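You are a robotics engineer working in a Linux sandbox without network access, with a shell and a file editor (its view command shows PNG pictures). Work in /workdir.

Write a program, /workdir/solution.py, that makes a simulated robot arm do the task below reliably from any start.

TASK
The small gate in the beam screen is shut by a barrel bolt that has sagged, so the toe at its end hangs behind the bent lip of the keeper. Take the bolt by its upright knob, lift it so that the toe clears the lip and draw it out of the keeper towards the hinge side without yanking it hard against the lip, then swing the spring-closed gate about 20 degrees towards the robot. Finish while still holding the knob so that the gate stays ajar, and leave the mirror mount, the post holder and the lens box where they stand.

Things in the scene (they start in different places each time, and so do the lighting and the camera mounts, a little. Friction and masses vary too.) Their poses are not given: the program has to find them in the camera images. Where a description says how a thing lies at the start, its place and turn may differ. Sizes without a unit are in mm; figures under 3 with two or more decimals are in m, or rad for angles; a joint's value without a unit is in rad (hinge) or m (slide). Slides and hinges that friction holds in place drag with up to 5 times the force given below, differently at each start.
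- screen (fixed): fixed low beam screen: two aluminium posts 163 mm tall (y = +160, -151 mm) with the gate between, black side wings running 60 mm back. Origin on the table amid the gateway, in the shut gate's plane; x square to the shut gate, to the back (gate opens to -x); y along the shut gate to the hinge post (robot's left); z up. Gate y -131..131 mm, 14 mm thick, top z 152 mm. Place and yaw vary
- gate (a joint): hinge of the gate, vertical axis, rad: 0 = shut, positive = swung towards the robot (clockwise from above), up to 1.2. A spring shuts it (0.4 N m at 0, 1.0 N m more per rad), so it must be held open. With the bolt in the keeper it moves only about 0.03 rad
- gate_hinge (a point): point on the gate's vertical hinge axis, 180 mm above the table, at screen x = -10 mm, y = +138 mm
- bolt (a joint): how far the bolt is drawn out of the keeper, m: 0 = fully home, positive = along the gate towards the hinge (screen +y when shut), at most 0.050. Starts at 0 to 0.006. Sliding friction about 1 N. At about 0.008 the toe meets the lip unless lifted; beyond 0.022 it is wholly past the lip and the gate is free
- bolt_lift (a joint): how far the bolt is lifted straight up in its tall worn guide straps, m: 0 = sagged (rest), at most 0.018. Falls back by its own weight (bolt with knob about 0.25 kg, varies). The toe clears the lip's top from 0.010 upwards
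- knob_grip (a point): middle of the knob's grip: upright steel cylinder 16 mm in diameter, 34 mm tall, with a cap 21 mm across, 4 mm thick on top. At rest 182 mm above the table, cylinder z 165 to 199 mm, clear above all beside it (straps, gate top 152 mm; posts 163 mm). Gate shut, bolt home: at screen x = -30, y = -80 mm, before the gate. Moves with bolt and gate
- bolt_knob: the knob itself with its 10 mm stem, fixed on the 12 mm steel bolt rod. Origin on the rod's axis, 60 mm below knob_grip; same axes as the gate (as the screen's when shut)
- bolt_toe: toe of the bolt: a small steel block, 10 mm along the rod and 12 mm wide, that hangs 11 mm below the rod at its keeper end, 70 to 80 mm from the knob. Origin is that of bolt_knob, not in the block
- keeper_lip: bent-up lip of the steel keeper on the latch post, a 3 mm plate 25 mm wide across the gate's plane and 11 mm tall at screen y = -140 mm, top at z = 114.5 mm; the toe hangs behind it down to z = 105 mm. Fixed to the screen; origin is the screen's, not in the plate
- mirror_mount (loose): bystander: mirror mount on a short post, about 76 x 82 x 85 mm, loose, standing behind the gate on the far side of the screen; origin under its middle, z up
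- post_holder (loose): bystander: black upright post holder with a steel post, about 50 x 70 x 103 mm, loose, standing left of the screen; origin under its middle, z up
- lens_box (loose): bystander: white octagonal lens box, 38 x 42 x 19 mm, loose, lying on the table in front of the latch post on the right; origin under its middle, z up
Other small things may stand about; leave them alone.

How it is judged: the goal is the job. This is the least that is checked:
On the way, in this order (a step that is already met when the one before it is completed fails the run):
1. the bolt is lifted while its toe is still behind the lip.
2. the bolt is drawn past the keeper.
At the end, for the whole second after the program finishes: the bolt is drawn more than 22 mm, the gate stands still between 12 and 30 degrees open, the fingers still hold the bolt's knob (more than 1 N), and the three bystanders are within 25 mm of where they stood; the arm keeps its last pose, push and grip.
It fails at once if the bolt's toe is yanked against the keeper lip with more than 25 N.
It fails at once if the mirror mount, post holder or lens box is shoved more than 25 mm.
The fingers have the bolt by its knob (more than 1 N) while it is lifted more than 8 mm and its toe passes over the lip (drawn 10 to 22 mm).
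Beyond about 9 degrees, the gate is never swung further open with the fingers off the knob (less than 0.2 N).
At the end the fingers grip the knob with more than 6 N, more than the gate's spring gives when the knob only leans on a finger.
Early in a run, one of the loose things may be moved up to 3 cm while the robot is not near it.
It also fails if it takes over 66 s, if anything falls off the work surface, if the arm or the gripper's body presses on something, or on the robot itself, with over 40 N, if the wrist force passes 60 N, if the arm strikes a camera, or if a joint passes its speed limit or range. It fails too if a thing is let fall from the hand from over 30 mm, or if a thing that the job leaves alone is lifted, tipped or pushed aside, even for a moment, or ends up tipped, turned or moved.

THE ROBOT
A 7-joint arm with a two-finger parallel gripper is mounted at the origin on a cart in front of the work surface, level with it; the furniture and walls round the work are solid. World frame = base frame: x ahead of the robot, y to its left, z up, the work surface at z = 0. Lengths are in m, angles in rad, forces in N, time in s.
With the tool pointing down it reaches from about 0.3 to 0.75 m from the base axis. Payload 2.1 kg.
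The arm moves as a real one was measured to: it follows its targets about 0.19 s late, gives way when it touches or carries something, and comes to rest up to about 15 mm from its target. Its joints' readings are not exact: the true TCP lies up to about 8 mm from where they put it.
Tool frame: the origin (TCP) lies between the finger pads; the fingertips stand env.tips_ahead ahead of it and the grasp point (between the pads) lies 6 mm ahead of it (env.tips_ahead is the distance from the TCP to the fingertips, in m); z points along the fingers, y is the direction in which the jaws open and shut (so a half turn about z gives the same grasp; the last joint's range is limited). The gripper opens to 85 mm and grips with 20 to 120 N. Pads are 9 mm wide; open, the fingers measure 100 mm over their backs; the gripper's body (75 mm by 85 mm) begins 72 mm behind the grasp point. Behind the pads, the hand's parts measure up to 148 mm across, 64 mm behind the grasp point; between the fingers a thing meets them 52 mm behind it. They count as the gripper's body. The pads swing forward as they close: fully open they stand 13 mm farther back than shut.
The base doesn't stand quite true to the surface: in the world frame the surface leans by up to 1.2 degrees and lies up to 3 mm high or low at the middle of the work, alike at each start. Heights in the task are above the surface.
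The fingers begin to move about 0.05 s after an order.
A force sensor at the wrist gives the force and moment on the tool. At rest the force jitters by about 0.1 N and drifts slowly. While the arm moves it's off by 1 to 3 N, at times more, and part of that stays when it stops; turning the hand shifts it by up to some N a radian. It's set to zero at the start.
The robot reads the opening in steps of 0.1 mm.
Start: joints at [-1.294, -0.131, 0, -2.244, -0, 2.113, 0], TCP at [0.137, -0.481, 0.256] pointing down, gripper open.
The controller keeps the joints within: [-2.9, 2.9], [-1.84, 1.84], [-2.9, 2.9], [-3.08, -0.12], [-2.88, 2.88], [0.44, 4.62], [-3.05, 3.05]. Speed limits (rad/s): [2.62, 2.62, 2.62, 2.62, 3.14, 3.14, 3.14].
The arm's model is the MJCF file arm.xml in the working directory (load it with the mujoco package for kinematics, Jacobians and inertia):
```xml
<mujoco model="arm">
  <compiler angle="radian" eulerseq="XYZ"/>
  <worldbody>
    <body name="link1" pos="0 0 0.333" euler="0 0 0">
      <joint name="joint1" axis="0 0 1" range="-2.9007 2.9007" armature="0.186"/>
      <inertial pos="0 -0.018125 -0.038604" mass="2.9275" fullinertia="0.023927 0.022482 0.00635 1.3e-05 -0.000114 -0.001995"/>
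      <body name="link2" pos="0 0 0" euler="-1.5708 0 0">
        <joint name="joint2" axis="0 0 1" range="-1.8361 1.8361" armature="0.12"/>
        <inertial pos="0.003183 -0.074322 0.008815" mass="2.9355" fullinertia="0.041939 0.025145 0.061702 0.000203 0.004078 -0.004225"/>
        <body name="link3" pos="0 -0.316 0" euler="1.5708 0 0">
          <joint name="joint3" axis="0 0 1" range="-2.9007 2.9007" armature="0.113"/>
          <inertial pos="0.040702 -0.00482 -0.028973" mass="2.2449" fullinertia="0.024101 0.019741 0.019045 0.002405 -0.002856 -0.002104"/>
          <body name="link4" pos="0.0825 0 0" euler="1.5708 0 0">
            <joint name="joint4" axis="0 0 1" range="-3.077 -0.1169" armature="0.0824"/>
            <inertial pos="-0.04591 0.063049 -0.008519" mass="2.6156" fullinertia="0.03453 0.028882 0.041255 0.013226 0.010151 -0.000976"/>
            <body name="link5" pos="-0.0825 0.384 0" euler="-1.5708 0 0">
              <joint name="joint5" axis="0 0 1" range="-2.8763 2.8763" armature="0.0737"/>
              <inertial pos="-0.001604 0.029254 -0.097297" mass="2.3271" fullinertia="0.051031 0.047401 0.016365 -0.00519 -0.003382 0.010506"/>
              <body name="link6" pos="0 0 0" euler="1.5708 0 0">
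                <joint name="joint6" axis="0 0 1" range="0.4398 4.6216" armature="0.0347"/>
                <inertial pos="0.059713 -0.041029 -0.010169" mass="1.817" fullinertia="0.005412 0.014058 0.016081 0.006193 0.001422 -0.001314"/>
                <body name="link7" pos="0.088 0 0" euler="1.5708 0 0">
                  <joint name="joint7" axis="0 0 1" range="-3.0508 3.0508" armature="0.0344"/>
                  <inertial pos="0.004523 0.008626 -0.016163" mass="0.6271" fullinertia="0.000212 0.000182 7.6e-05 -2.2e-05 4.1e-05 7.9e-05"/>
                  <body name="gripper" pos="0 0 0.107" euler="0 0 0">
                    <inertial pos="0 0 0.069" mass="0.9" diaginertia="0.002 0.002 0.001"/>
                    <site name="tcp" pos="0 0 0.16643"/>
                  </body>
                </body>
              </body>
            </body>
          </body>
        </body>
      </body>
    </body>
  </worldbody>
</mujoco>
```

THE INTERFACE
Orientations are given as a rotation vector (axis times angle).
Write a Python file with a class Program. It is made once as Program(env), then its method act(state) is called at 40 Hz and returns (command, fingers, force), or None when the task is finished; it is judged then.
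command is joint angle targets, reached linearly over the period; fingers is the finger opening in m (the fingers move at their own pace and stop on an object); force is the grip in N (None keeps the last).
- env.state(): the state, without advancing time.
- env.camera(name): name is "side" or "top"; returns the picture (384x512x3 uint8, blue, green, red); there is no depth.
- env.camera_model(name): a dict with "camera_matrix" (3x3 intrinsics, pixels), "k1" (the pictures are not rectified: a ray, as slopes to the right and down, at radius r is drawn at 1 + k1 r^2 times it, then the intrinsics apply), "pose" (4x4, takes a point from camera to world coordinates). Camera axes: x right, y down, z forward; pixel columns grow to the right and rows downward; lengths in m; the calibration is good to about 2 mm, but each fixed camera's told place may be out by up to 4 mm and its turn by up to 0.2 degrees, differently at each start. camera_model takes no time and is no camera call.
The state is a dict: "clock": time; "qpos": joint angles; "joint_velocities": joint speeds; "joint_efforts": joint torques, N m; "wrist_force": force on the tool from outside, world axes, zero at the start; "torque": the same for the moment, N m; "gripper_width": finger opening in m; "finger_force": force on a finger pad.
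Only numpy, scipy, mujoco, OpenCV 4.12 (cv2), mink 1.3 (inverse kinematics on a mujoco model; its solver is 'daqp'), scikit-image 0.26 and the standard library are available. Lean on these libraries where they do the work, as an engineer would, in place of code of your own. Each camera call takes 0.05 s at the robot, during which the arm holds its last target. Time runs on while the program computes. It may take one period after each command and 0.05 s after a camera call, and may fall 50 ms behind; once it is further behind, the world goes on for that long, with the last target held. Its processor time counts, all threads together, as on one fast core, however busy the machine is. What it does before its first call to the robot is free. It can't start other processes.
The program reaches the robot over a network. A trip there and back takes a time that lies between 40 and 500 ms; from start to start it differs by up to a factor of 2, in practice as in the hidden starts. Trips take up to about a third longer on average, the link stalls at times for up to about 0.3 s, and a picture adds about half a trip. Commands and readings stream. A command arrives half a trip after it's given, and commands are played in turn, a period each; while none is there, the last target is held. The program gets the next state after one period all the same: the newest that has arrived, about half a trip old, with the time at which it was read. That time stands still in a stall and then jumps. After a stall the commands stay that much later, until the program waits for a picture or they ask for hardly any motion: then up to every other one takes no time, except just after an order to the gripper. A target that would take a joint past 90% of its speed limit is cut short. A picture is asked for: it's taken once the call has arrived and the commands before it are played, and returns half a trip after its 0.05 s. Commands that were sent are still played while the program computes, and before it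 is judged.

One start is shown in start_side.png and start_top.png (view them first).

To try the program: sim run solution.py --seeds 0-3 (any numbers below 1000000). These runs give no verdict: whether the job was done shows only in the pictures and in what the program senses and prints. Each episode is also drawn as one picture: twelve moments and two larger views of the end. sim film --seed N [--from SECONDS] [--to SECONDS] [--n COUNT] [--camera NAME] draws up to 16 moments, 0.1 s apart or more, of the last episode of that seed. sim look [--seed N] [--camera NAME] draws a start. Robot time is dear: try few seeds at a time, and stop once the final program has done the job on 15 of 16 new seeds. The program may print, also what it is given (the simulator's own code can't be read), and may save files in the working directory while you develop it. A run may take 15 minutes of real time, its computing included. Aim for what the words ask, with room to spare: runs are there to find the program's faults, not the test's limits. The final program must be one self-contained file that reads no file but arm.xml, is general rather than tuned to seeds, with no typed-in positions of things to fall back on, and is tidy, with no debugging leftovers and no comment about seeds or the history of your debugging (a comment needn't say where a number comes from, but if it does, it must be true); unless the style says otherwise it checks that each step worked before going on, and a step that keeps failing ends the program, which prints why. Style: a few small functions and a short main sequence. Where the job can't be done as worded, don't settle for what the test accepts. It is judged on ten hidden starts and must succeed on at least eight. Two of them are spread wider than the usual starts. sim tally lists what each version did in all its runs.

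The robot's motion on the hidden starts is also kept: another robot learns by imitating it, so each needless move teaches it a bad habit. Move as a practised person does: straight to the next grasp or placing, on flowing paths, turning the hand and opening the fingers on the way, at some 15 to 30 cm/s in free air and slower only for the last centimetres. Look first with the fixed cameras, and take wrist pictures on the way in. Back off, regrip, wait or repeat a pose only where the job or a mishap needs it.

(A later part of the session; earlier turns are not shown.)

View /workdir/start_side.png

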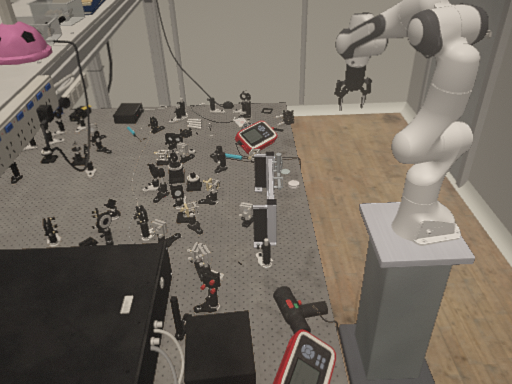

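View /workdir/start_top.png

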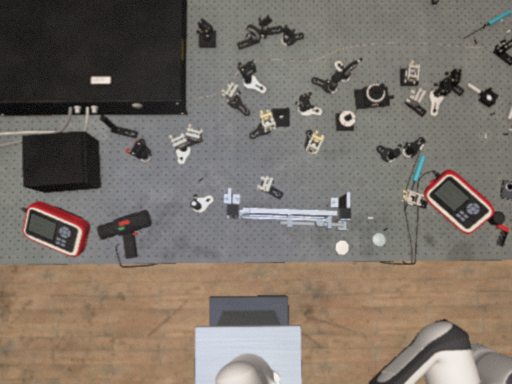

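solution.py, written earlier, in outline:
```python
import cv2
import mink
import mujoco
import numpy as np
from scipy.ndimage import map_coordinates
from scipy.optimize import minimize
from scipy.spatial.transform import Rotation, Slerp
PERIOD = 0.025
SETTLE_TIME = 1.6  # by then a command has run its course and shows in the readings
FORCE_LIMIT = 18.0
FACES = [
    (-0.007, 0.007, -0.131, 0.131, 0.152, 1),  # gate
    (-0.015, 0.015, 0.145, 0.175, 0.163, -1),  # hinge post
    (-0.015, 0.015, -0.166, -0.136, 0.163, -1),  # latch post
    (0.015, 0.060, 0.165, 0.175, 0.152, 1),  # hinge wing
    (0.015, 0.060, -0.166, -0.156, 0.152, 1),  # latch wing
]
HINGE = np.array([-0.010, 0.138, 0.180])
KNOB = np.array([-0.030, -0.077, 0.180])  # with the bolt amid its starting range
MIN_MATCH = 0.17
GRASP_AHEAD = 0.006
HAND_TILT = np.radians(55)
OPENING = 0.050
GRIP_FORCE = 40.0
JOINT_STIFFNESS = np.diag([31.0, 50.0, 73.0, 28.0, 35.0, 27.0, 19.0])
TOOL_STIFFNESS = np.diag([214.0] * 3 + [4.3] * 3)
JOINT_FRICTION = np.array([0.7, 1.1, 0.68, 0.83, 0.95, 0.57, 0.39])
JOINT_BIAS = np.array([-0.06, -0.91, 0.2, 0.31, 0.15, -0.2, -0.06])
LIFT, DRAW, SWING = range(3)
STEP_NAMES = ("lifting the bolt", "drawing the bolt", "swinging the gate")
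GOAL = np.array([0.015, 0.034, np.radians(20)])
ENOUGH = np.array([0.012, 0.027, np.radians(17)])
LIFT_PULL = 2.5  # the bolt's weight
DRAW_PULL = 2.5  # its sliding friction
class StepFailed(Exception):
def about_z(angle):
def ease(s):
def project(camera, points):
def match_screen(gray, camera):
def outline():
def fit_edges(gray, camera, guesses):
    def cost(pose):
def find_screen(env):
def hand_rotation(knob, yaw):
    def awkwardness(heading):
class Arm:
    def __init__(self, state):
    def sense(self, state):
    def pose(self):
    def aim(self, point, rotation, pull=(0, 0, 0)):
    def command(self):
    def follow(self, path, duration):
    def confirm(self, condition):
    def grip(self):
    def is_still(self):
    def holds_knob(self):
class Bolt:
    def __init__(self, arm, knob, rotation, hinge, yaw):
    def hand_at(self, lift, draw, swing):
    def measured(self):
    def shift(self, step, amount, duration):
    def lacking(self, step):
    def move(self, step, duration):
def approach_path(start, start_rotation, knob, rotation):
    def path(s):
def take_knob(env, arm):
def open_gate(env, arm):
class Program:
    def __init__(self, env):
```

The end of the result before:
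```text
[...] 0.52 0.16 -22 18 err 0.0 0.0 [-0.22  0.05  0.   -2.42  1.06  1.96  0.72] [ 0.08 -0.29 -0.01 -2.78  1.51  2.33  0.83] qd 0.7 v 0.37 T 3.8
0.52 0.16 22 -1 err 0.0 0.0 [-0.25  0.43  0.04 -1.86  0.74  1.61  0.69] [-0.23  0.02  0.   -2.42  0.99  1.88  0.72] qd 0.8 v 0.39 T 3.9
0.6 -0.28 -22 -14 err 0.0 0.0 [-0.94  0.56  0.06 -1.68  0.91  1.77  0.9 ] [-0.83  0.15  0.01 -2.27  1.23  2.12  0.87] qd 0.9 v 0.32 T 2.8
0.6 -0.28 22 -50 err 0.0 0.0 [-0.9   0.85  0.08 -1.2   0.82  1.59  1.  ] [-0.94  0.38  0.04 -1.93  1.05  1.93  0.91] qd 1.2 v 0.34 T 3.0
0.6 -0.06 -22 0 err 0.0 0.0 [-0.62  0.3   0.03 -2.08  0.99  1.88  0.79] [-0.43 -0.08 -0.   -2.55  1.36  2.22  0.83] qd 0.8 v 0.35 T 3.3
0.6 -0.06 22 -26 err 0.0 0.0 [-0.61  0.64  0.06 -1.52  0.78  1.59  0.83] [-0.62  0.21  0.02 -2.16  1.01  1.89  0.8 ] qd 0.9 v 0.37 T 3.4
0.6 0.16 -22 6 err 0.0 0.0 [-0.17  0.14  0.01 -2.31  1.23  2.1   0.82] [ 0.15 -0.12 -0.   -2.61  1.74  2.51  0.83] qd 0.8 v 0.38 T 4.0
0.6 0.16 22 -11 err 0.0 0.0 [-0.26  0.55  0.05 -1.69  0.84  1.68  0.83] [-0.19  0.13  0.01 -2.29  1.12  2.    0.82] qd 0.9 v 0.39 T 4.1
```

```bash
cd /workdir; sim run solution.py --seeds 100-107 | tee a.txt; cat > mont.py <<'E'
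import sys,re,cv2,numpy as np
I=[]
for f in re.findall(r'/workdir/\S+png',open(sys.argv[1]).read()):
    im=cv2.imread(f); t=np.hstack([im[820:1020,170:470],im[800:1000,810:1010]]); t=cv2.resize(t,None,fx=2,fy=2,interpolation=cv2.INTER_CUBIC)
    cv2.putText(t,f[-7:-4],(5,25),0,.8,(0,255,255),2); I.append(t)
cv2.imwrite('T.png',np.vstack([np.hstack(I[i:i+2]) for i in range(0,len(I),2)]))
E
python mont.py a.txt
```

View /workdir/T.png

```text
seed 100: ran (12.82 s, 0.11 s of it while the program computed)
  peaks (forces smoothed over 0.04 s; joint_speed as a share of its limit): {'wrist_N': 6.24, 'joint_speed': 0.26}
  printed:
    Gate 20 degrees open, bolt drawn by 38 mm, knob held with 40 N.
seed 101: ran (12.72 s, 0.11 s of it while the program computed)
  peaks (forces smoothed over 0.04 s; joint_speed as a share of its limit): {'wrist_N': 5.57, 'joint_speed': 0.27}
  printed:
    Gate 20 degrees open, bolt drawn by 39 mm, knob held with 41 N.
seed 102: ran (12.89 s, 0.1 s of it while the program computed)
  peaks (forces smoothed over 0.04 s; joint_speed as a share of its limit): {'wrist_N': 6.25, 'joint_speed': 0.28}
  printed:
    Gate 19 degrees open, bolt drawn by 36 mm, knob held with 41 N.
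seed 103: ran (12.52 s, 0.1 s of it while the program computed)
  peaks (forces smoothed over 0.04 s; joint_speed as a share of its limit): {'wrist_N': 7.5, 'joint_speed': 0.28}
  printed:
    Gate 20 degrees open, bolt drawn by 39 mm, knob held with 37 N.
seed 104: ran (12.52 s, 0.12 s of it while the program computed)
  peaks (forces smoothed over 0.04 s; joint_speed as a share of its limit): {'wrist_N': 5.63, 'joint_speed': 0.27}
  printed:
    Gate 20 degrees open, bolt drawn by 40 mm, knob held with 41 N.
seed 105: ran (12.07 s, 0.12 s of it while the program computed)
  peaks (forces smoothed over 0.04 s; joint_speed as a share of its limit): {'wrist_N': 6.45, 'joint_speed': 0.25}
  printed:
    Gate 20 degrees open, bolt drawn by 40 mm, knob held with 41 N.
seed 106: ran (12.88 s, 0.12 s of it while the program computed)
  peaks (forces smoothed over 0.04 s; joint_speed as a share of its limit): {'wrist_N': 5.39, 'joint_speed': 0.26}
  printed:
    Gate 20 degrees open, bolt drawn by 37 mm, knob held with 40 N.
seed 107: ran (12.42 s, 0.12 s of it while the program computed)
  peaks (forces smoothed over 0.04 s; joint_speed as a share of its limit): {'wrist_N': 5.34, 'joint_speed': 0.28}
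  printed:
    Gate 20 degrees open, bolt drawn by 35 mm, knob held with 41 N.
seed 100 drawn, picture: /workdir/pics/film_29_100.png
seed 101 drawn, picture: /workdir/pics/film_29_101.png
seed 102 drawn, picture: /workdir/pics/film_29_102.png
seed 103 drawn, picture: /workdir/pics/film_29_103.png
seed 104 drawn, picture: /workdir/pics/film_29_104.png
seed 105 drawn, picture: /workdir/pics/film_29_105.png
seed 106 drawn, picture: /workdir/pics/film_29_106.png
seed 107 drawn, picture: /workdir/pics/film_29_107.png
8 run
```

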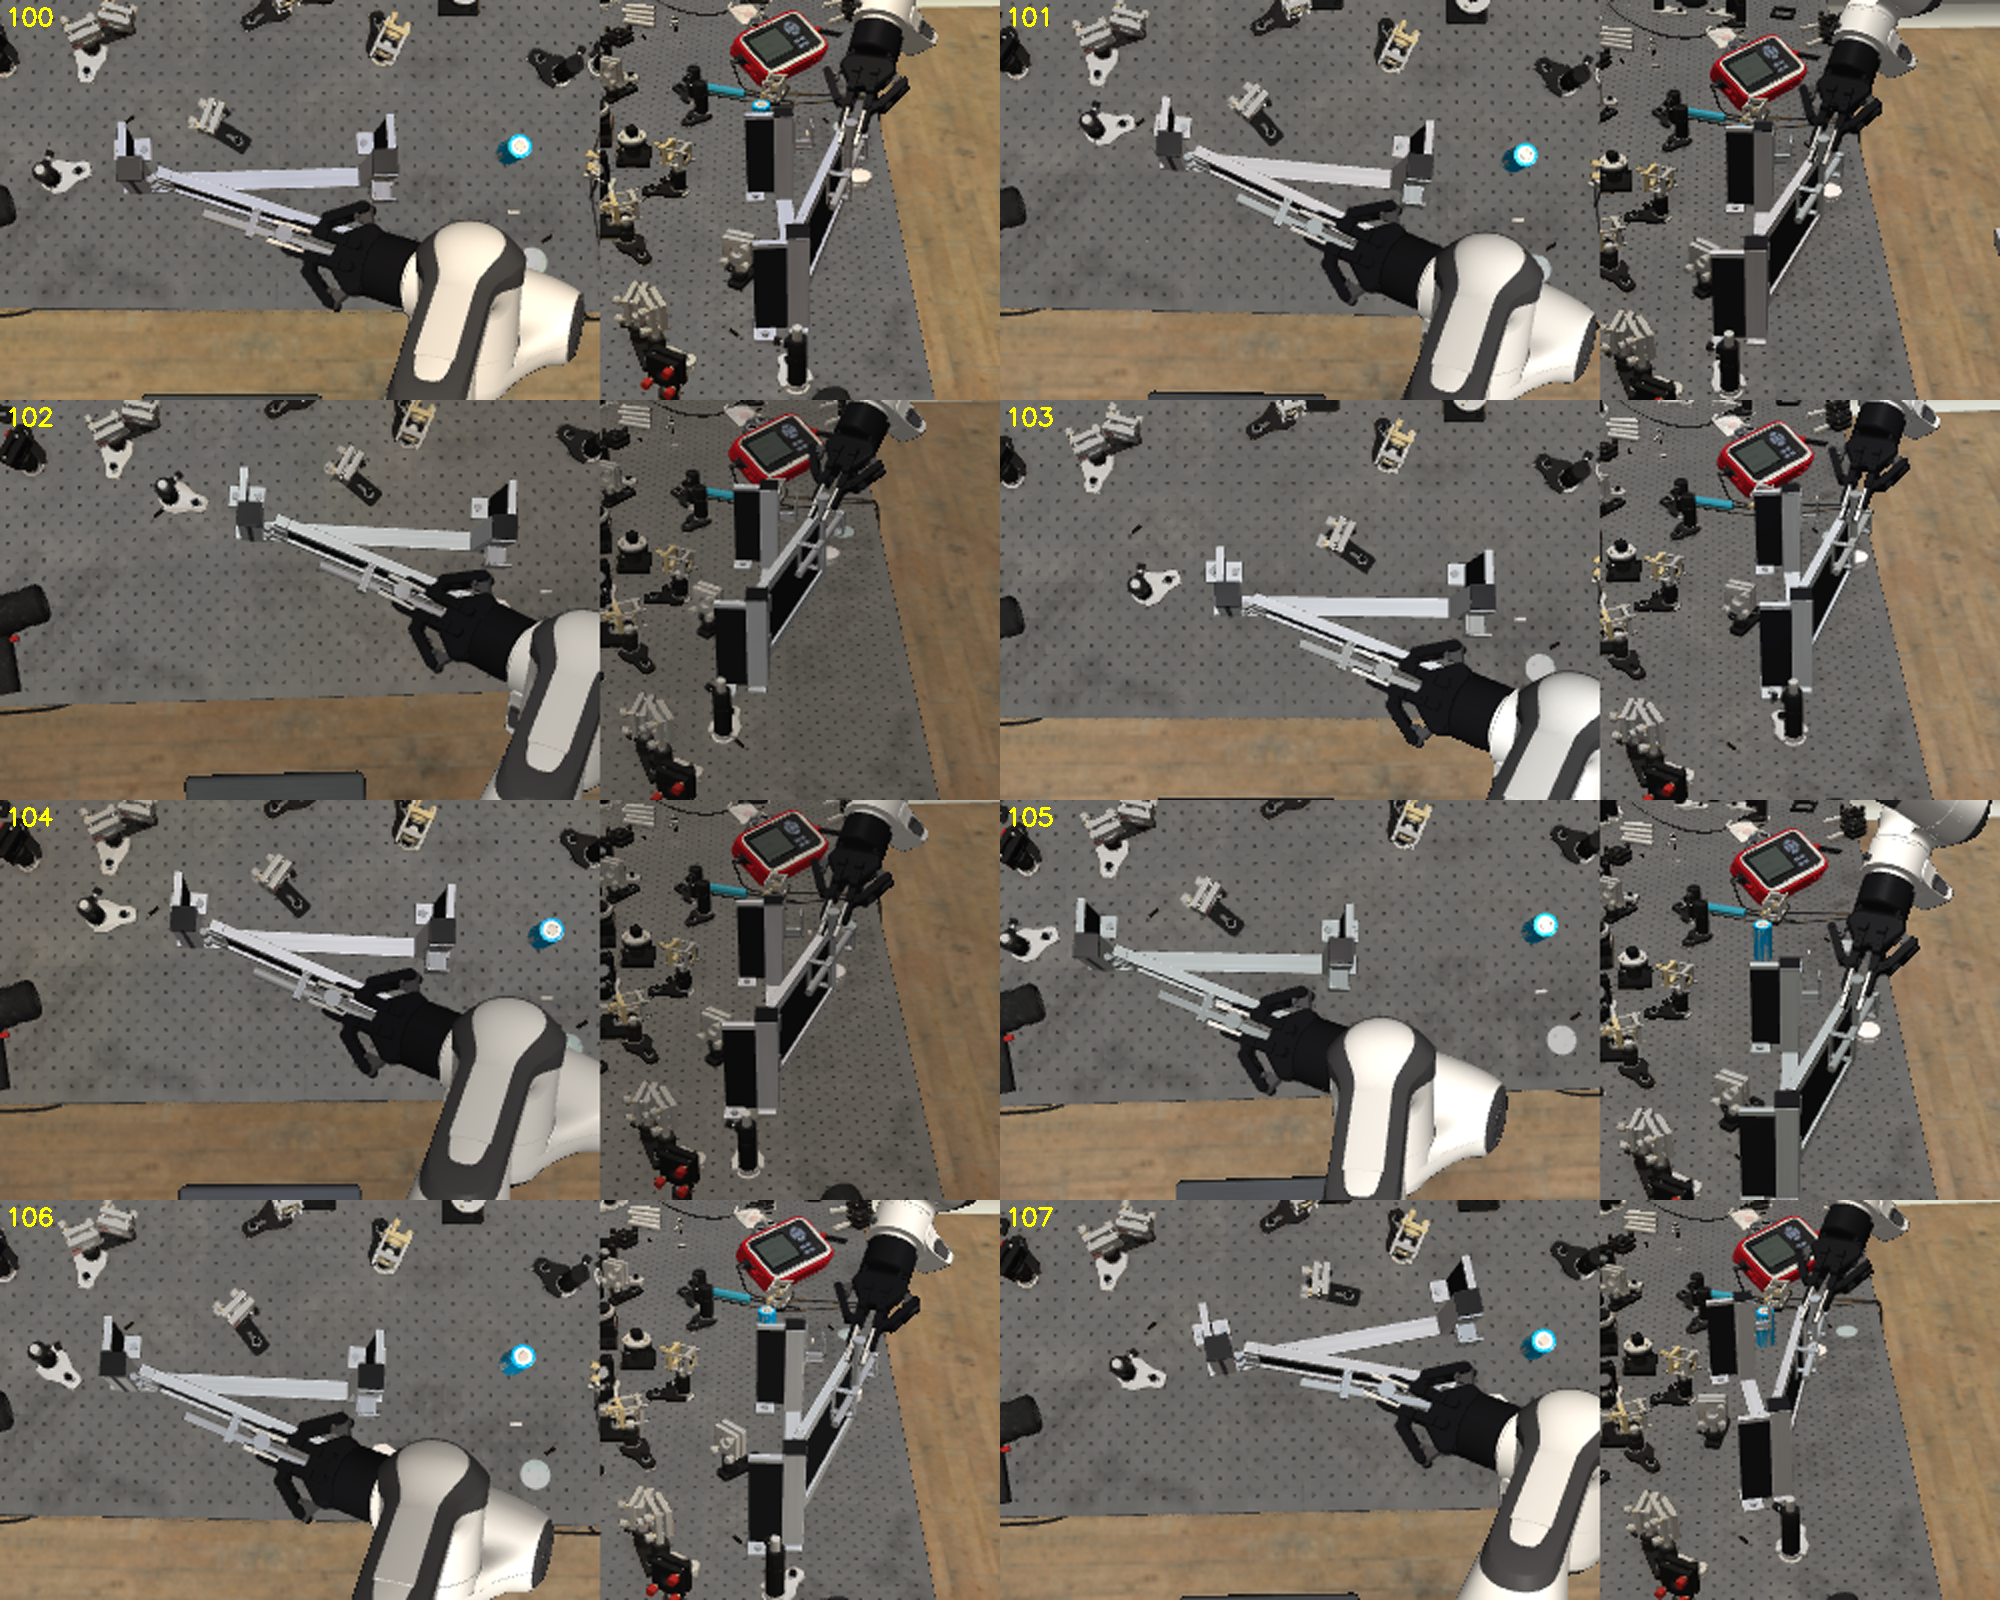

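```bash
cd /workdir; sim run solution.py --seeds 108-115 | tee b.txt | grep -v drawn,; python mont.py b.txt; python - <<'E'
import pickle
from solution import *
for i in range(8):
    d=pickle.load(open(f'data/s{i}.pkl','rb')); g=cv2.cvtColor(d['top'],cv2.COLOR_BGR2GRAY).astype(np.float32); m=d['top_m']; s,p=match_screen(g,m)
    x,y=np.mgrid[-.2:-.06:.002,-.28:-.08:.002]; P=about_z(p[2]).apply(np.c_[x.ravel(),y.ravel(),0*x.ravel()+.019])+[p[0],p[1],0]
    im=cv2.GaussianBlur(cv2.remap(g,project(m,P).reshape(*x.shape,2).astype(np.float32),None,1),(0,0),7); k=im.argmax()
    print(i,round(x.flat[k],3),round(y.flat[k],3),'gap to sweep mm %.0f'%(1e3*np.hypot(x.flat[k]+.01,y.flat[k]-.138)-270-21))
E
sim film --seed 104 --from 4 --to 12.5 --n 8 --camera side; sim tally
```

View /workdir/T.png

```text
seed 108: ran (12.94 s, 0.11 s of it while the program computed)
  peaks (forces smoothed over 0.04 s; joint_speed as a share of its limit): {'wrist_N': 7.24, 'joint_speed': 0.26}
  printed:
    Gate 20 degrees open, bolt drawn by 36 mm, knob held with 41 N.
seed 109: ran (12.32 s, 0.11 s of it while the program computed)
  peaks (forces smoothed over 0.04 s; joint_speed as a share of its limit): {'wrist_N': 6.94, 'joint_speed': 0.24}
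  printed:
    Gate 20 degrees open, bolt drawn by 38 mm, knob held with 40 N.
seed 110: ran (12.17 s, 0.12 s of it while the program computed)
  peaks (forces smoothed over 0.04 s; joint_speed as a share of its limit): {'wrist_N': 6.34, 'joint_speed': 0.31}
  printed:
    Gate 21 degrees open, bolt drawn by 31 mm, knob held with 40 N.
seed 111: ran (13.27 s, 0.12 s of it while the program computed)
  peaks (forces smoothed over 0.04 s; joint_speed as a share of its limit): {'wrist_N': 6.7, 'joint_speed': 0.3}
  printed:
    Gate 20 degrees open, bolt drawn by 30 mm, knob held with 41 N.
seed 112: ran (12.6 s, 0.12 s of it while the program computed)
  peaks (forces smoothed over 0.04 s; joint_speed as a share of its limit): {'wrist_N': 6.71, 'joint_speed': 0.25}
  printed:
    Gate 20 degrees open, bolt drawn by 42 mm, knob held with 40 N.
seed 113: ran (11.88 s, 0.12 s of it while the program computed)
  peaks (forces smoothed over 0.04 s; joint_speed as a share of its limit): {'wrist_N': 7.08, 'joint_speed': 0.35}
  printed:
    Gate 19 degrees open, bolt drawn by 34 mm, knob held with 41 N.
seed 114: ran (11.61 s, 0.12 s of it while the program computed)
  peaks (forces smoothed over 0.04 s; joint_speed as a share of its limit): {'wrist_N': 6.45, 'joint_speed': 0.24}
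  printed:
    Gate 21 degrees open, bolt drawn by 38 mm, knob held with 40 N.
seed 115: ran (13.13 s, 0.12 s of it while the program computed)
  peaks (forces smoothed over 0.04 s; joint_speed as a share of its limit): {'wrist_N': 5.57, 'joint_speed': 0.28}
  printed:
    Gate 20 degrees open, bolt drawn by 38 mm, knob held with 41 N.
8 run
0 -0.118 -0.186 gap to sweep mm 51
1 -0.118 -0.166 gap to sweep mm 32
2 -0.114 -0.172 gap to sweep mm 36
3 -0.116 -0.174 gap to sweep mm 39
4 -0.108 -0.162 gap to sweep mm 25
5 -0.114 -0.162 gap to sweep mm 27
6 -0.132 -0.162 gap to sweep mm 33
7 -0.122 -0.176 gap to sweep mm 42
picture: /workdir/pics/part_0_104.png
version 1, grab.py: 8 runs, on seeds 0-7; peak wrist force 0 N, highest fall 0 mm, largest shift of a thing to be left alone 0 mm
version 2, exp1.py: 2 runs, on seeds 0-1; peak wrist force 1 N, highest fall 0 mm, largest shift of a thing to be left alone 0 mm
version 3, dev.py: 2 runs, on seeds 0-1; peak wrist force 12 N, highest fall 0 mm, largest shift of a thing to be left alone 0 mm
version 4, dev.py: 3 runs, on seeds 1-3; peak wrist force 11 N, highest fall 0 mm, largest shift of a thing to be left alone 0 mm
version 5, dev.py: 6 runs, on seeds 2-7; peak wrist force 9 N, highest fall 0 mm, largest shift of a thing to be left alone 0 mm
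version 6, solution.py as it stands: 16 runs, on seeds 100-115; peak wrist force 8 N, highest fall 0 mm, largest shift of a thing to be left alone 0 mm
```

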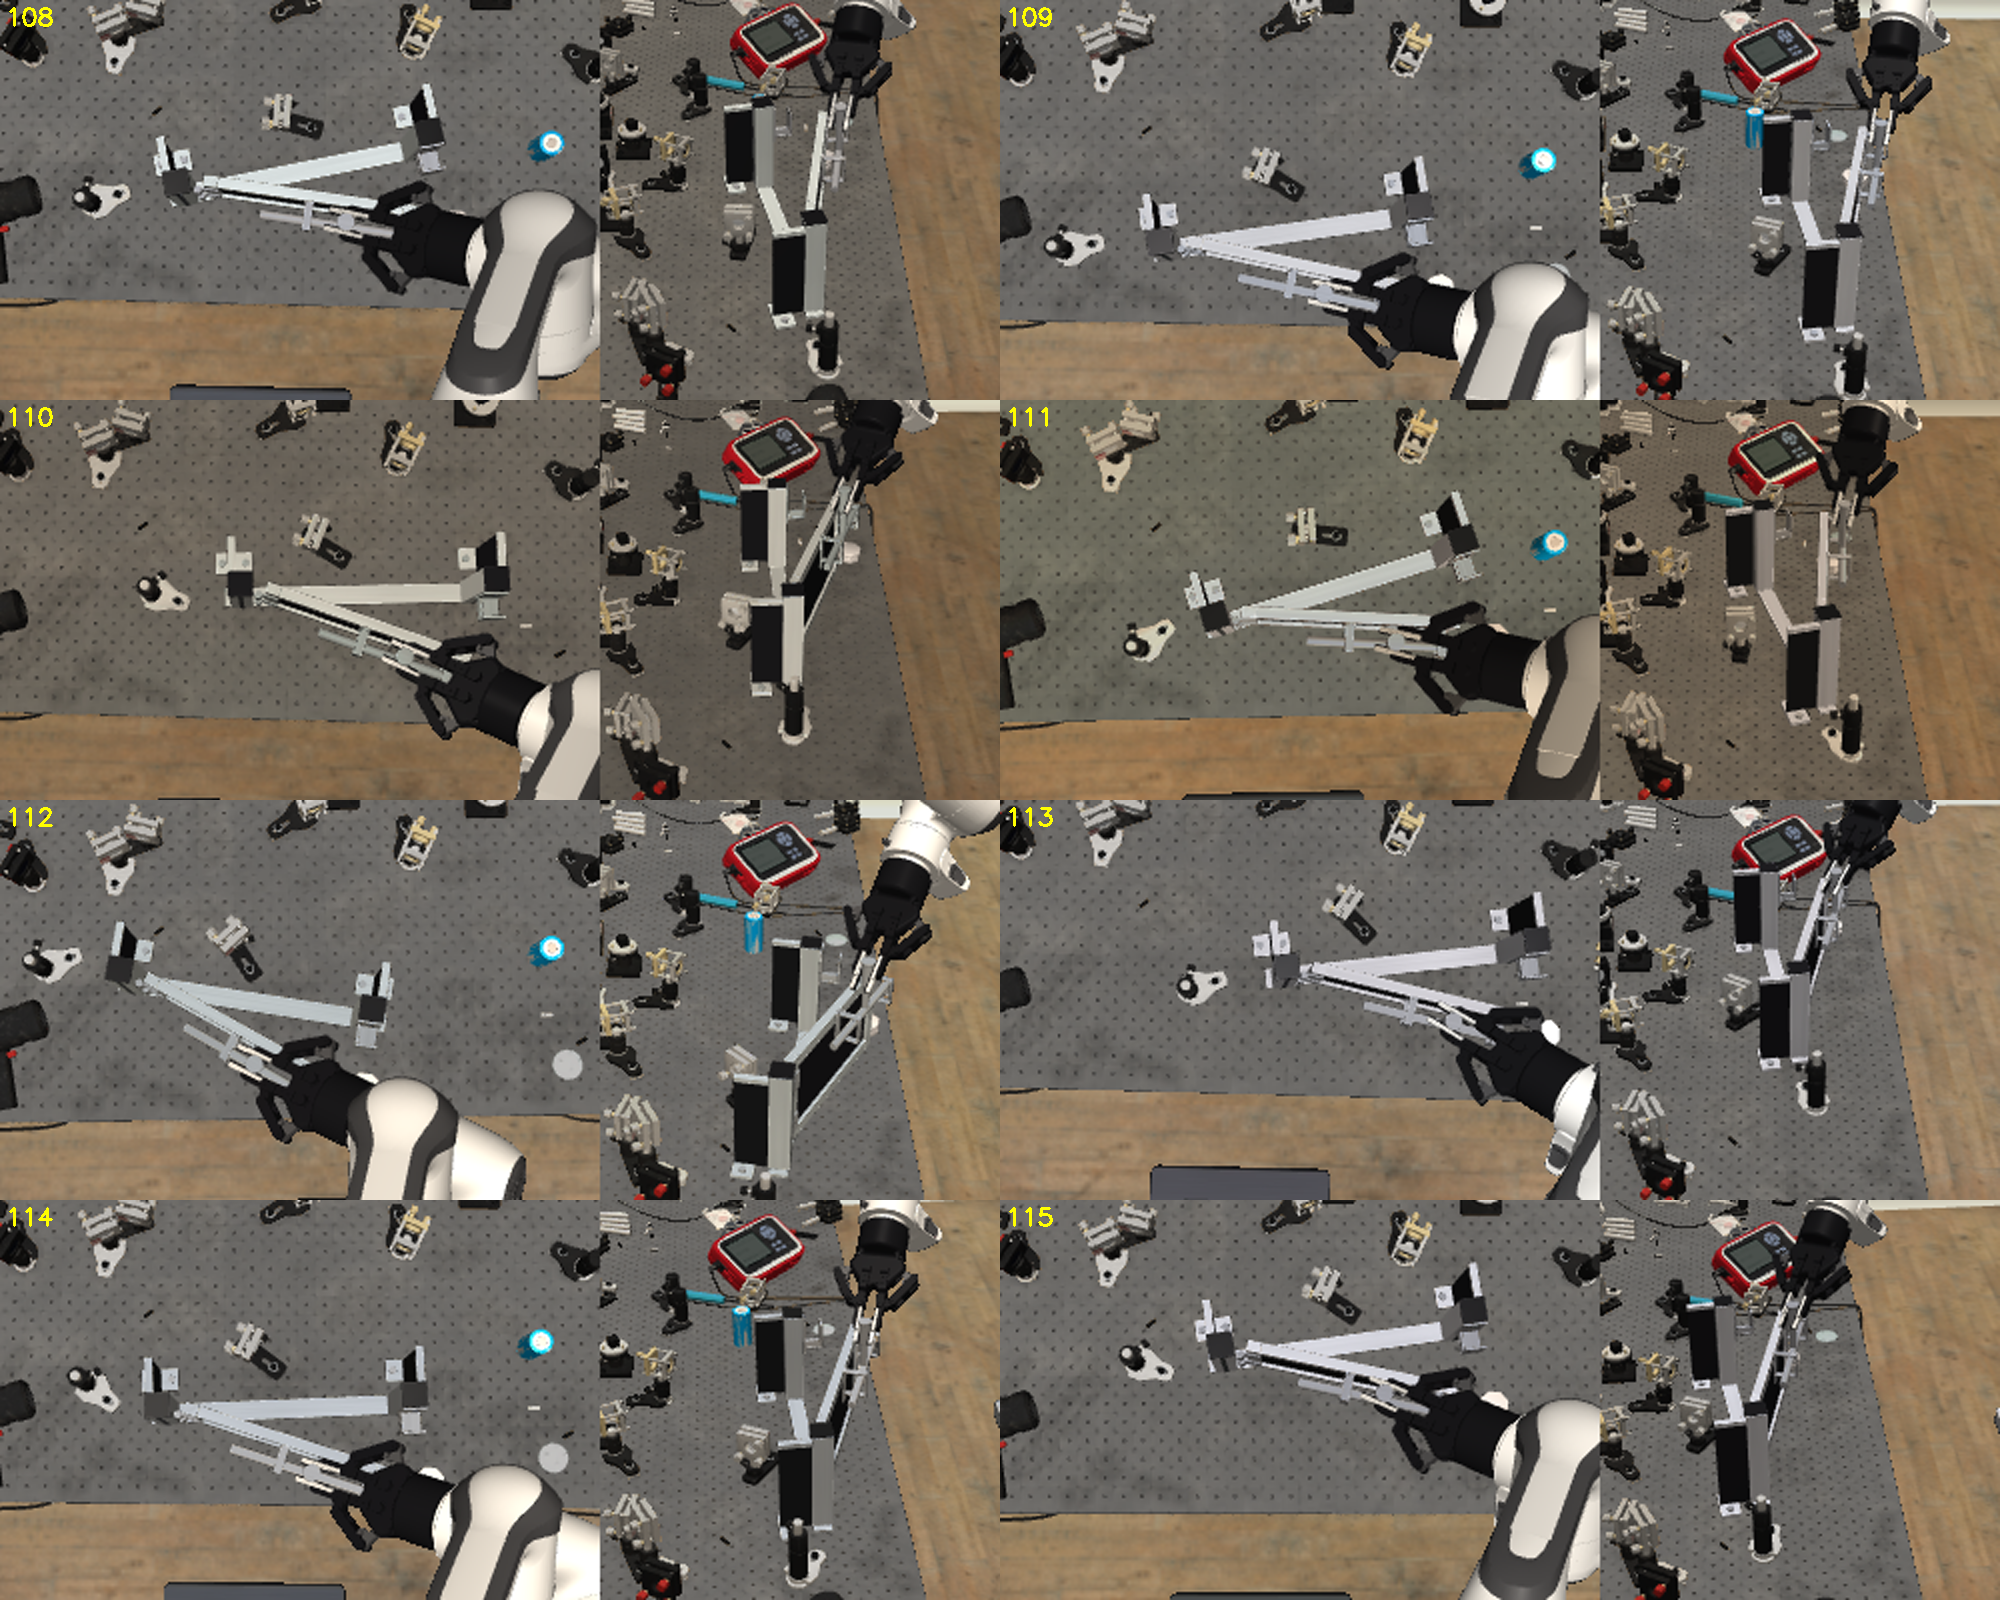

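```bash
cd /workdir; mkdir -p scratch; mv grab.py crop.py vis.py vis2.py ik.py exp1.py pl.py idn.py idn2.py dev.py wrap.txt show.py ends.py off.py mont.py a.txt b.txt T.png S.png data scratch/; sed -n '1,55p;150,400p' solution.py; ls
```

```text
"""Lift the sagged bolt by its knob, draw it out of the keeper and hold the gate ajar.

The hand leans in from the latch side, so that its narrow pads lie across the upright
knob. The arm is soft and its readings come late, so friction and loads are fed forward
and the readings serve to confirm each step.
"""
import cv2
import mink
import mujoco
import numpy as np
from scipy.ndimage import map_coordinates
from scipy.optimize import minimize
from scipy.spatial.transform import Rotation, Slerp

PERIOD = 0.025
SETTLE_TIME = 1.6  # by then a command has run its course and shows in the readings
FORCE_LIMIT = 18.0

# The screen in its own frame. Top faces: x range, y range, height, bright (1) or dark (-1).
FACES = [
    (-0.007, 0.007, -0.131, 0.131, 0.152, 1),  # gate
    (-0.015, 0.015, 0.145, 0.175, 0.163, -1),  # hinge post
    (-0.015, 0.015, -0.166, -0.136, 0.163, -1),  # latch post
    (0.015, 0.060, 0.165, 0.175, 0.152, 1),  # hinge wing
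    (0.015, 0.060, -0.166, -0.156, 0.152, 1),  # latch wing
]
HINGE = np.array([-0.010, 0.138, 0.180])
KNOB = np.array([-0.030, -0.077, 0.180])  # with the bolt amid its starting range
MIN_MATCH = 0.17

GRASP_AHEAD = 0.006
HAND_TILT = np.radians(55)
OPENING = 0.050
GRIP_FORCE = 40.0

# The arm's servo, fitted to logged moves in free air.
JOINT_STIFFNESS = np.diag([31.0, 50.0, 73.0, 28.0, 35.0, 27.0, 19.0])
TOOL_STIFFNESS = np.diag([214.0] * 3 + [4.3] * 3)
JOINT_FRICTION = np.array([0.7, 1.1, 0.68, 0.83, 0.95, 0.57, 0.39])
JOINT_BIAS = np.array([-0.06, -0.91, 0.2, 0.31, 0.15, -0.2, -0.06])

# The three steps with the knob in hand: what each aims for, and the least that will do.
LIFT, DRAW, SWING = range(3)
STEP_NAMES = ("lifting the bolt", "drawing the bolt", "swinging the gate")
GOAL = np.array([0.015, 0.034, np.radians(20)])
ENOUGH = np.array([0.012, 0.027, np.radians(17)])
LIFT_PULL = 2.5  # the bolt's weight
DRAW_PULL = 2.5  # its sliding friction


class StepFailed(Exception):
    """A step did not work; the message says why."""


def about_z(angle):
    heading = min(yaw + np.radians(np.arange(-50, 26)), key=awkwardness)
    down = Rotation.from_matrix([[0, -1, 0], [-1, 0, 0], [0, 0, -1]])
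    return about_z(heading) * Rotation.from_euler("x", HAND_TILT) * down


class Arm:
    """Moves the grasp point. Its motions are generators that yield one command a period."""

    def __init__(self, state):
        model = mujoco.MjModel.from_xml_path("arm.xml")
        self.state = state
        self.strain = 0.0
        self.target = state["qpos"]
        self.fingers = OPENING
        self.planned = mink.Configuration(model, state["qpos"])
        self.sensed = mink.Configuration(model)
        self.tool_task = mink.FrameTask("tcp", "site", 1.0, 0.3)
        self.posture_task = mink.PostureTask(model, 0.002 * np.array([0, 0, 3, 0, 1, 1, 0]))
        self.posture_task.set_target(state["qpos"])
        self.limits = [mink.ConfigurationLimit(model, min_distance_from_limits=0.1)]
        self.drag = -JOINT_BIAS

    def sense(self, state):
        """Take in a state, and give up if the hand keeps pressing on something."""
        if state["clock"] > self.state["clock"]:
            self.strain += 0.3 * (np.linalg.norm(state["wrist_force"]) - self.strain)
        self.state = state
        if self.strain > FORCE_LIMIT:
            raise StepFailed(f"the hand met a resistance of {self.strain:.0f} N")

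    def pose(self):
        """Grasp point and hand rotation as last read."""
        self.sensed.update(self.state["qpos"])
        frame = self.sensed.get_transform_frame_to_world("tcp", "site")
        rotation = Rotation.from_matrix(frame.rotation().as_matrix())
        return frame.translation() + rotation.apply([0, 0, GRASP_AHEAD]), rotation

    def aim(self, point, rotation, pull=(0, 0, 0)):
        """Set joint targets that lead the pose enough to overcome friction and exert the pull."""
        self.tool_task.set_target(mink.SE3.from_rotation_and_translation(
            mink.SO3.from_matrix(rotation.as_matrix()), point - rotation.apply([0, 0, GRASP_AHEAD])))
        before = self.planned.q
        for _ in range(2):
            velocity = mink.solve_ik(self.planned, [self.tool_task, self.posture_task], PERIOD,
                                     "daqp", damping=1e-4, limits=self.limits)
            self.planned.integrate_inplace(velocity, PERIOD)
        # Friction changes side over the first few milliradians of travel.
        travel = np.clip((self.planned.q - before) / 0.003, -0.25, 0.25)
        self.drag = np.clip(self.drag + JOINT_FRICTION * travel, -JOINT_FRICTION, JOINT_FRICTION)
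        jacobian = self.planned.get_frame_jacobian("tcp", "site")
        stiffness = JOINT_STIFFNESS + jacobian.T @ TOOL_STIFFNESS @ jacobian
        torque = JOINT_BIAS + self.drag + jacobian[:3].T @ rotation.inv().apply(pull)
        self.target = self.planned.q + np.linalg.solve(stiffness, torque)

    def command(self):
        return self.target, self.fingers, GRIP_FORCE

    def follow(self, path, duration):
        """Run smoothly along path(0..1), which gives the arguments of aim."""
        for s in np.linspace(0, 1, round(duration / PERIOD) + 1)[1:]:
            self.aim(*path(ease(s)))
            yield self.command()

    def confirm(self, condition):
        """Hold still until the readings meet the condition; returns whether they did."""
        for _ in range(round(SETTLE_TIME / PERIOD)):
            if condition():
                break
            yield self.command()
        return condition()

    def grip(self):
        """Shut the fingers, slowing as they near the knob; returns whether they have it."""
        for width in np.geomspace(OPENING, 0.011, 22):
            self.fingers = width
            yield self.command()
        self.fingers = 0.0
        return (yield from self.confirm(self.holds_knob))

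    def is_still(self):
        return abs(self.state["joint_velocities"]).max() < 0.01

    def holds_knob(self):
        return 0.006 < self.state["gripper_width"] < 0.023 and self.state["finger_force"] > 15


class Bolt:
    """The bolt in the hand, moved in (lift, draw, swing) from where it was gripped."""

    def __init__(self, arm, knob, rotation, hinge, yaw):
        self.arm, self.knob, self.rotation, self.hinge = arm, knob, rotation, hinge
        self.screen = about_z(yaw)
        self.gripped_at = arm.pose()[0]
        self.ordered = np.zeros(3)

    def hand_at(self, lift, draw, swing):
        """Grasp point, hand rotation and the pull that holds the bolt and the gate there."""
        turn = about_z(-swing)
        lever = self.knob - self.hinge + self.screen.apply([0, draw, 0])
        spring = (0.4 + swing) * np.cross(lever, [0, 0, 1]) / (lever @ lever)
        pull = (ease(lift / 0.008) * np.array([0, 0, LIFT_PULL])
                + ease(draw / 0.008) * self.screen.apply([0, DRAW_PULL, 0])
                + ease(swing / 0.05) * spring)
        return self.hinge + turn.apply(lever) + [0, 0, lift], turn * self.rotation, turn.apply(pull)

    def measured(self):
        """(lift, draw, swing) from the hand's travel since the grip."""
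        shut = KNOB - HINGE
        x, y, lift = shut + self.screen.inv().apply(self.arm.pose()[0] - self.gripped_at)
        along = np.sqrt(x**2 + y**2 - shut[0] ** 2)
        return np.array([lift, -shut[1] - along, np.arctan2(-x, -y) - np.arctan2(-shut[0], along)])

    def shift(self, step, amount, duration):
        start, change = self.ordered, amount * np.eye(3)[step]
        yield from self.arm.follow(lambda s: self.hand_at(*(start + s * change)), duration)
        self.ordered = start + change

    def lacking(self, step):
        """Which of this step and the one before it fall short."""
        short = self.measured() < ENOUGH
        return [i for i in range(max(step - 1, 0), step + 1) if short[i]]

    def move(self, step, duration):
        """Do a step and check it, making up a shortfall twice at most."""
        yield from self.shift(step, GOAL[step], duration)
        for tries_left in (2, 1, 0):
            done = yield from self.arm.confirm(lambda: not self.lacking(step))
            if not self.arm.holds_knob():
                raise StepFailed(f"the knob slipped out while {STEP_NAMES[step]}")
            if done:
                return
            short = self.lacking(step)[0]
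            reached, goal = self.measured()[short], GOAL[short]
            if not tries_left:
                raise StepFailed(f"{STEP_NAMES[short]} stuck at {reached / goal:.0%} of the way")
            yield from self.shift(short, min(goal - reached, goal / 4), 0.5)


def approach_path(start, start_rotation, knob, rotation):
    """A curve that turns the hand on the way and ends along the fingers, and its duration."""
    bend = knob - rotation.apply([0, 0, 0.16])
    turning = Slerp([0, 1], Rotation.concatenate([start_rotation, rotation]))

    def path(s):
        point = (1 - s) ** 2 * start + 2 * s * (1 - s) * bend + s**2 * knob
        return point, turning(np.sin(np.pi / 2 * min(s / 0.9, 1.0)))

    return path, 0.8 + np.linalg.norm(knob - start) / 0.22


def take_knob(env, arm):
    """Find the knob and grip it; after a miss, go back out of the cameras' way and look again."""
    home = arm.pose()
    for _ in range(2):
        origin, yaw = find_screen(env)
        knob, hinge = origin + about_z(yaw).apply([KNOB, HINGE])
        rotation = hand_rotation(knob, yaw)
        path, duration = approach_path(*home, knob, rotation)
        yield from arm.follow(path, duration)
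        if (yield from arm.grip()):
            return Bolt(arm, knob, rotation, hinge, yaw)
        arm.fingers = OPENING
        yield from arm.follow(lambda s: path(1 - s), duration)
    raise StepFailed("the fingers missed the knob twice")


def open_gate(env, arm):
    bolt = yield from take_knob(env, arm)
    yield from bolt.move(LIFT, duration=0.9)
    yield from bolt.move(DRAW, duration=1.0)
    yield from bolt.move(SWING, duration=1.2)
    yield from arm.confirm(arm.is_still)
    _, draw, swing = bolt.measured()
    print(f"Gate {np.degrees(swing):.0f} degrees open, bolt drawn by {1000 * draw:.0f} mm, "
          f"knob held with {arm.state['finger_force']:.0f} N.")


class Program:
    def __init__(self, env):
        self.arm = Arm(env.state())
        self.commands = open_gate(env, self.arm)

    def act(self, state):
        try:
            self.arm.sense(state)
            return next(self.commands, None)
        except StepFailed as reason:
            print(f"Stopped: {reason}.")
            return None
arm.xml
pics
scratch
solution.py
start_side.png
start_top.png
```

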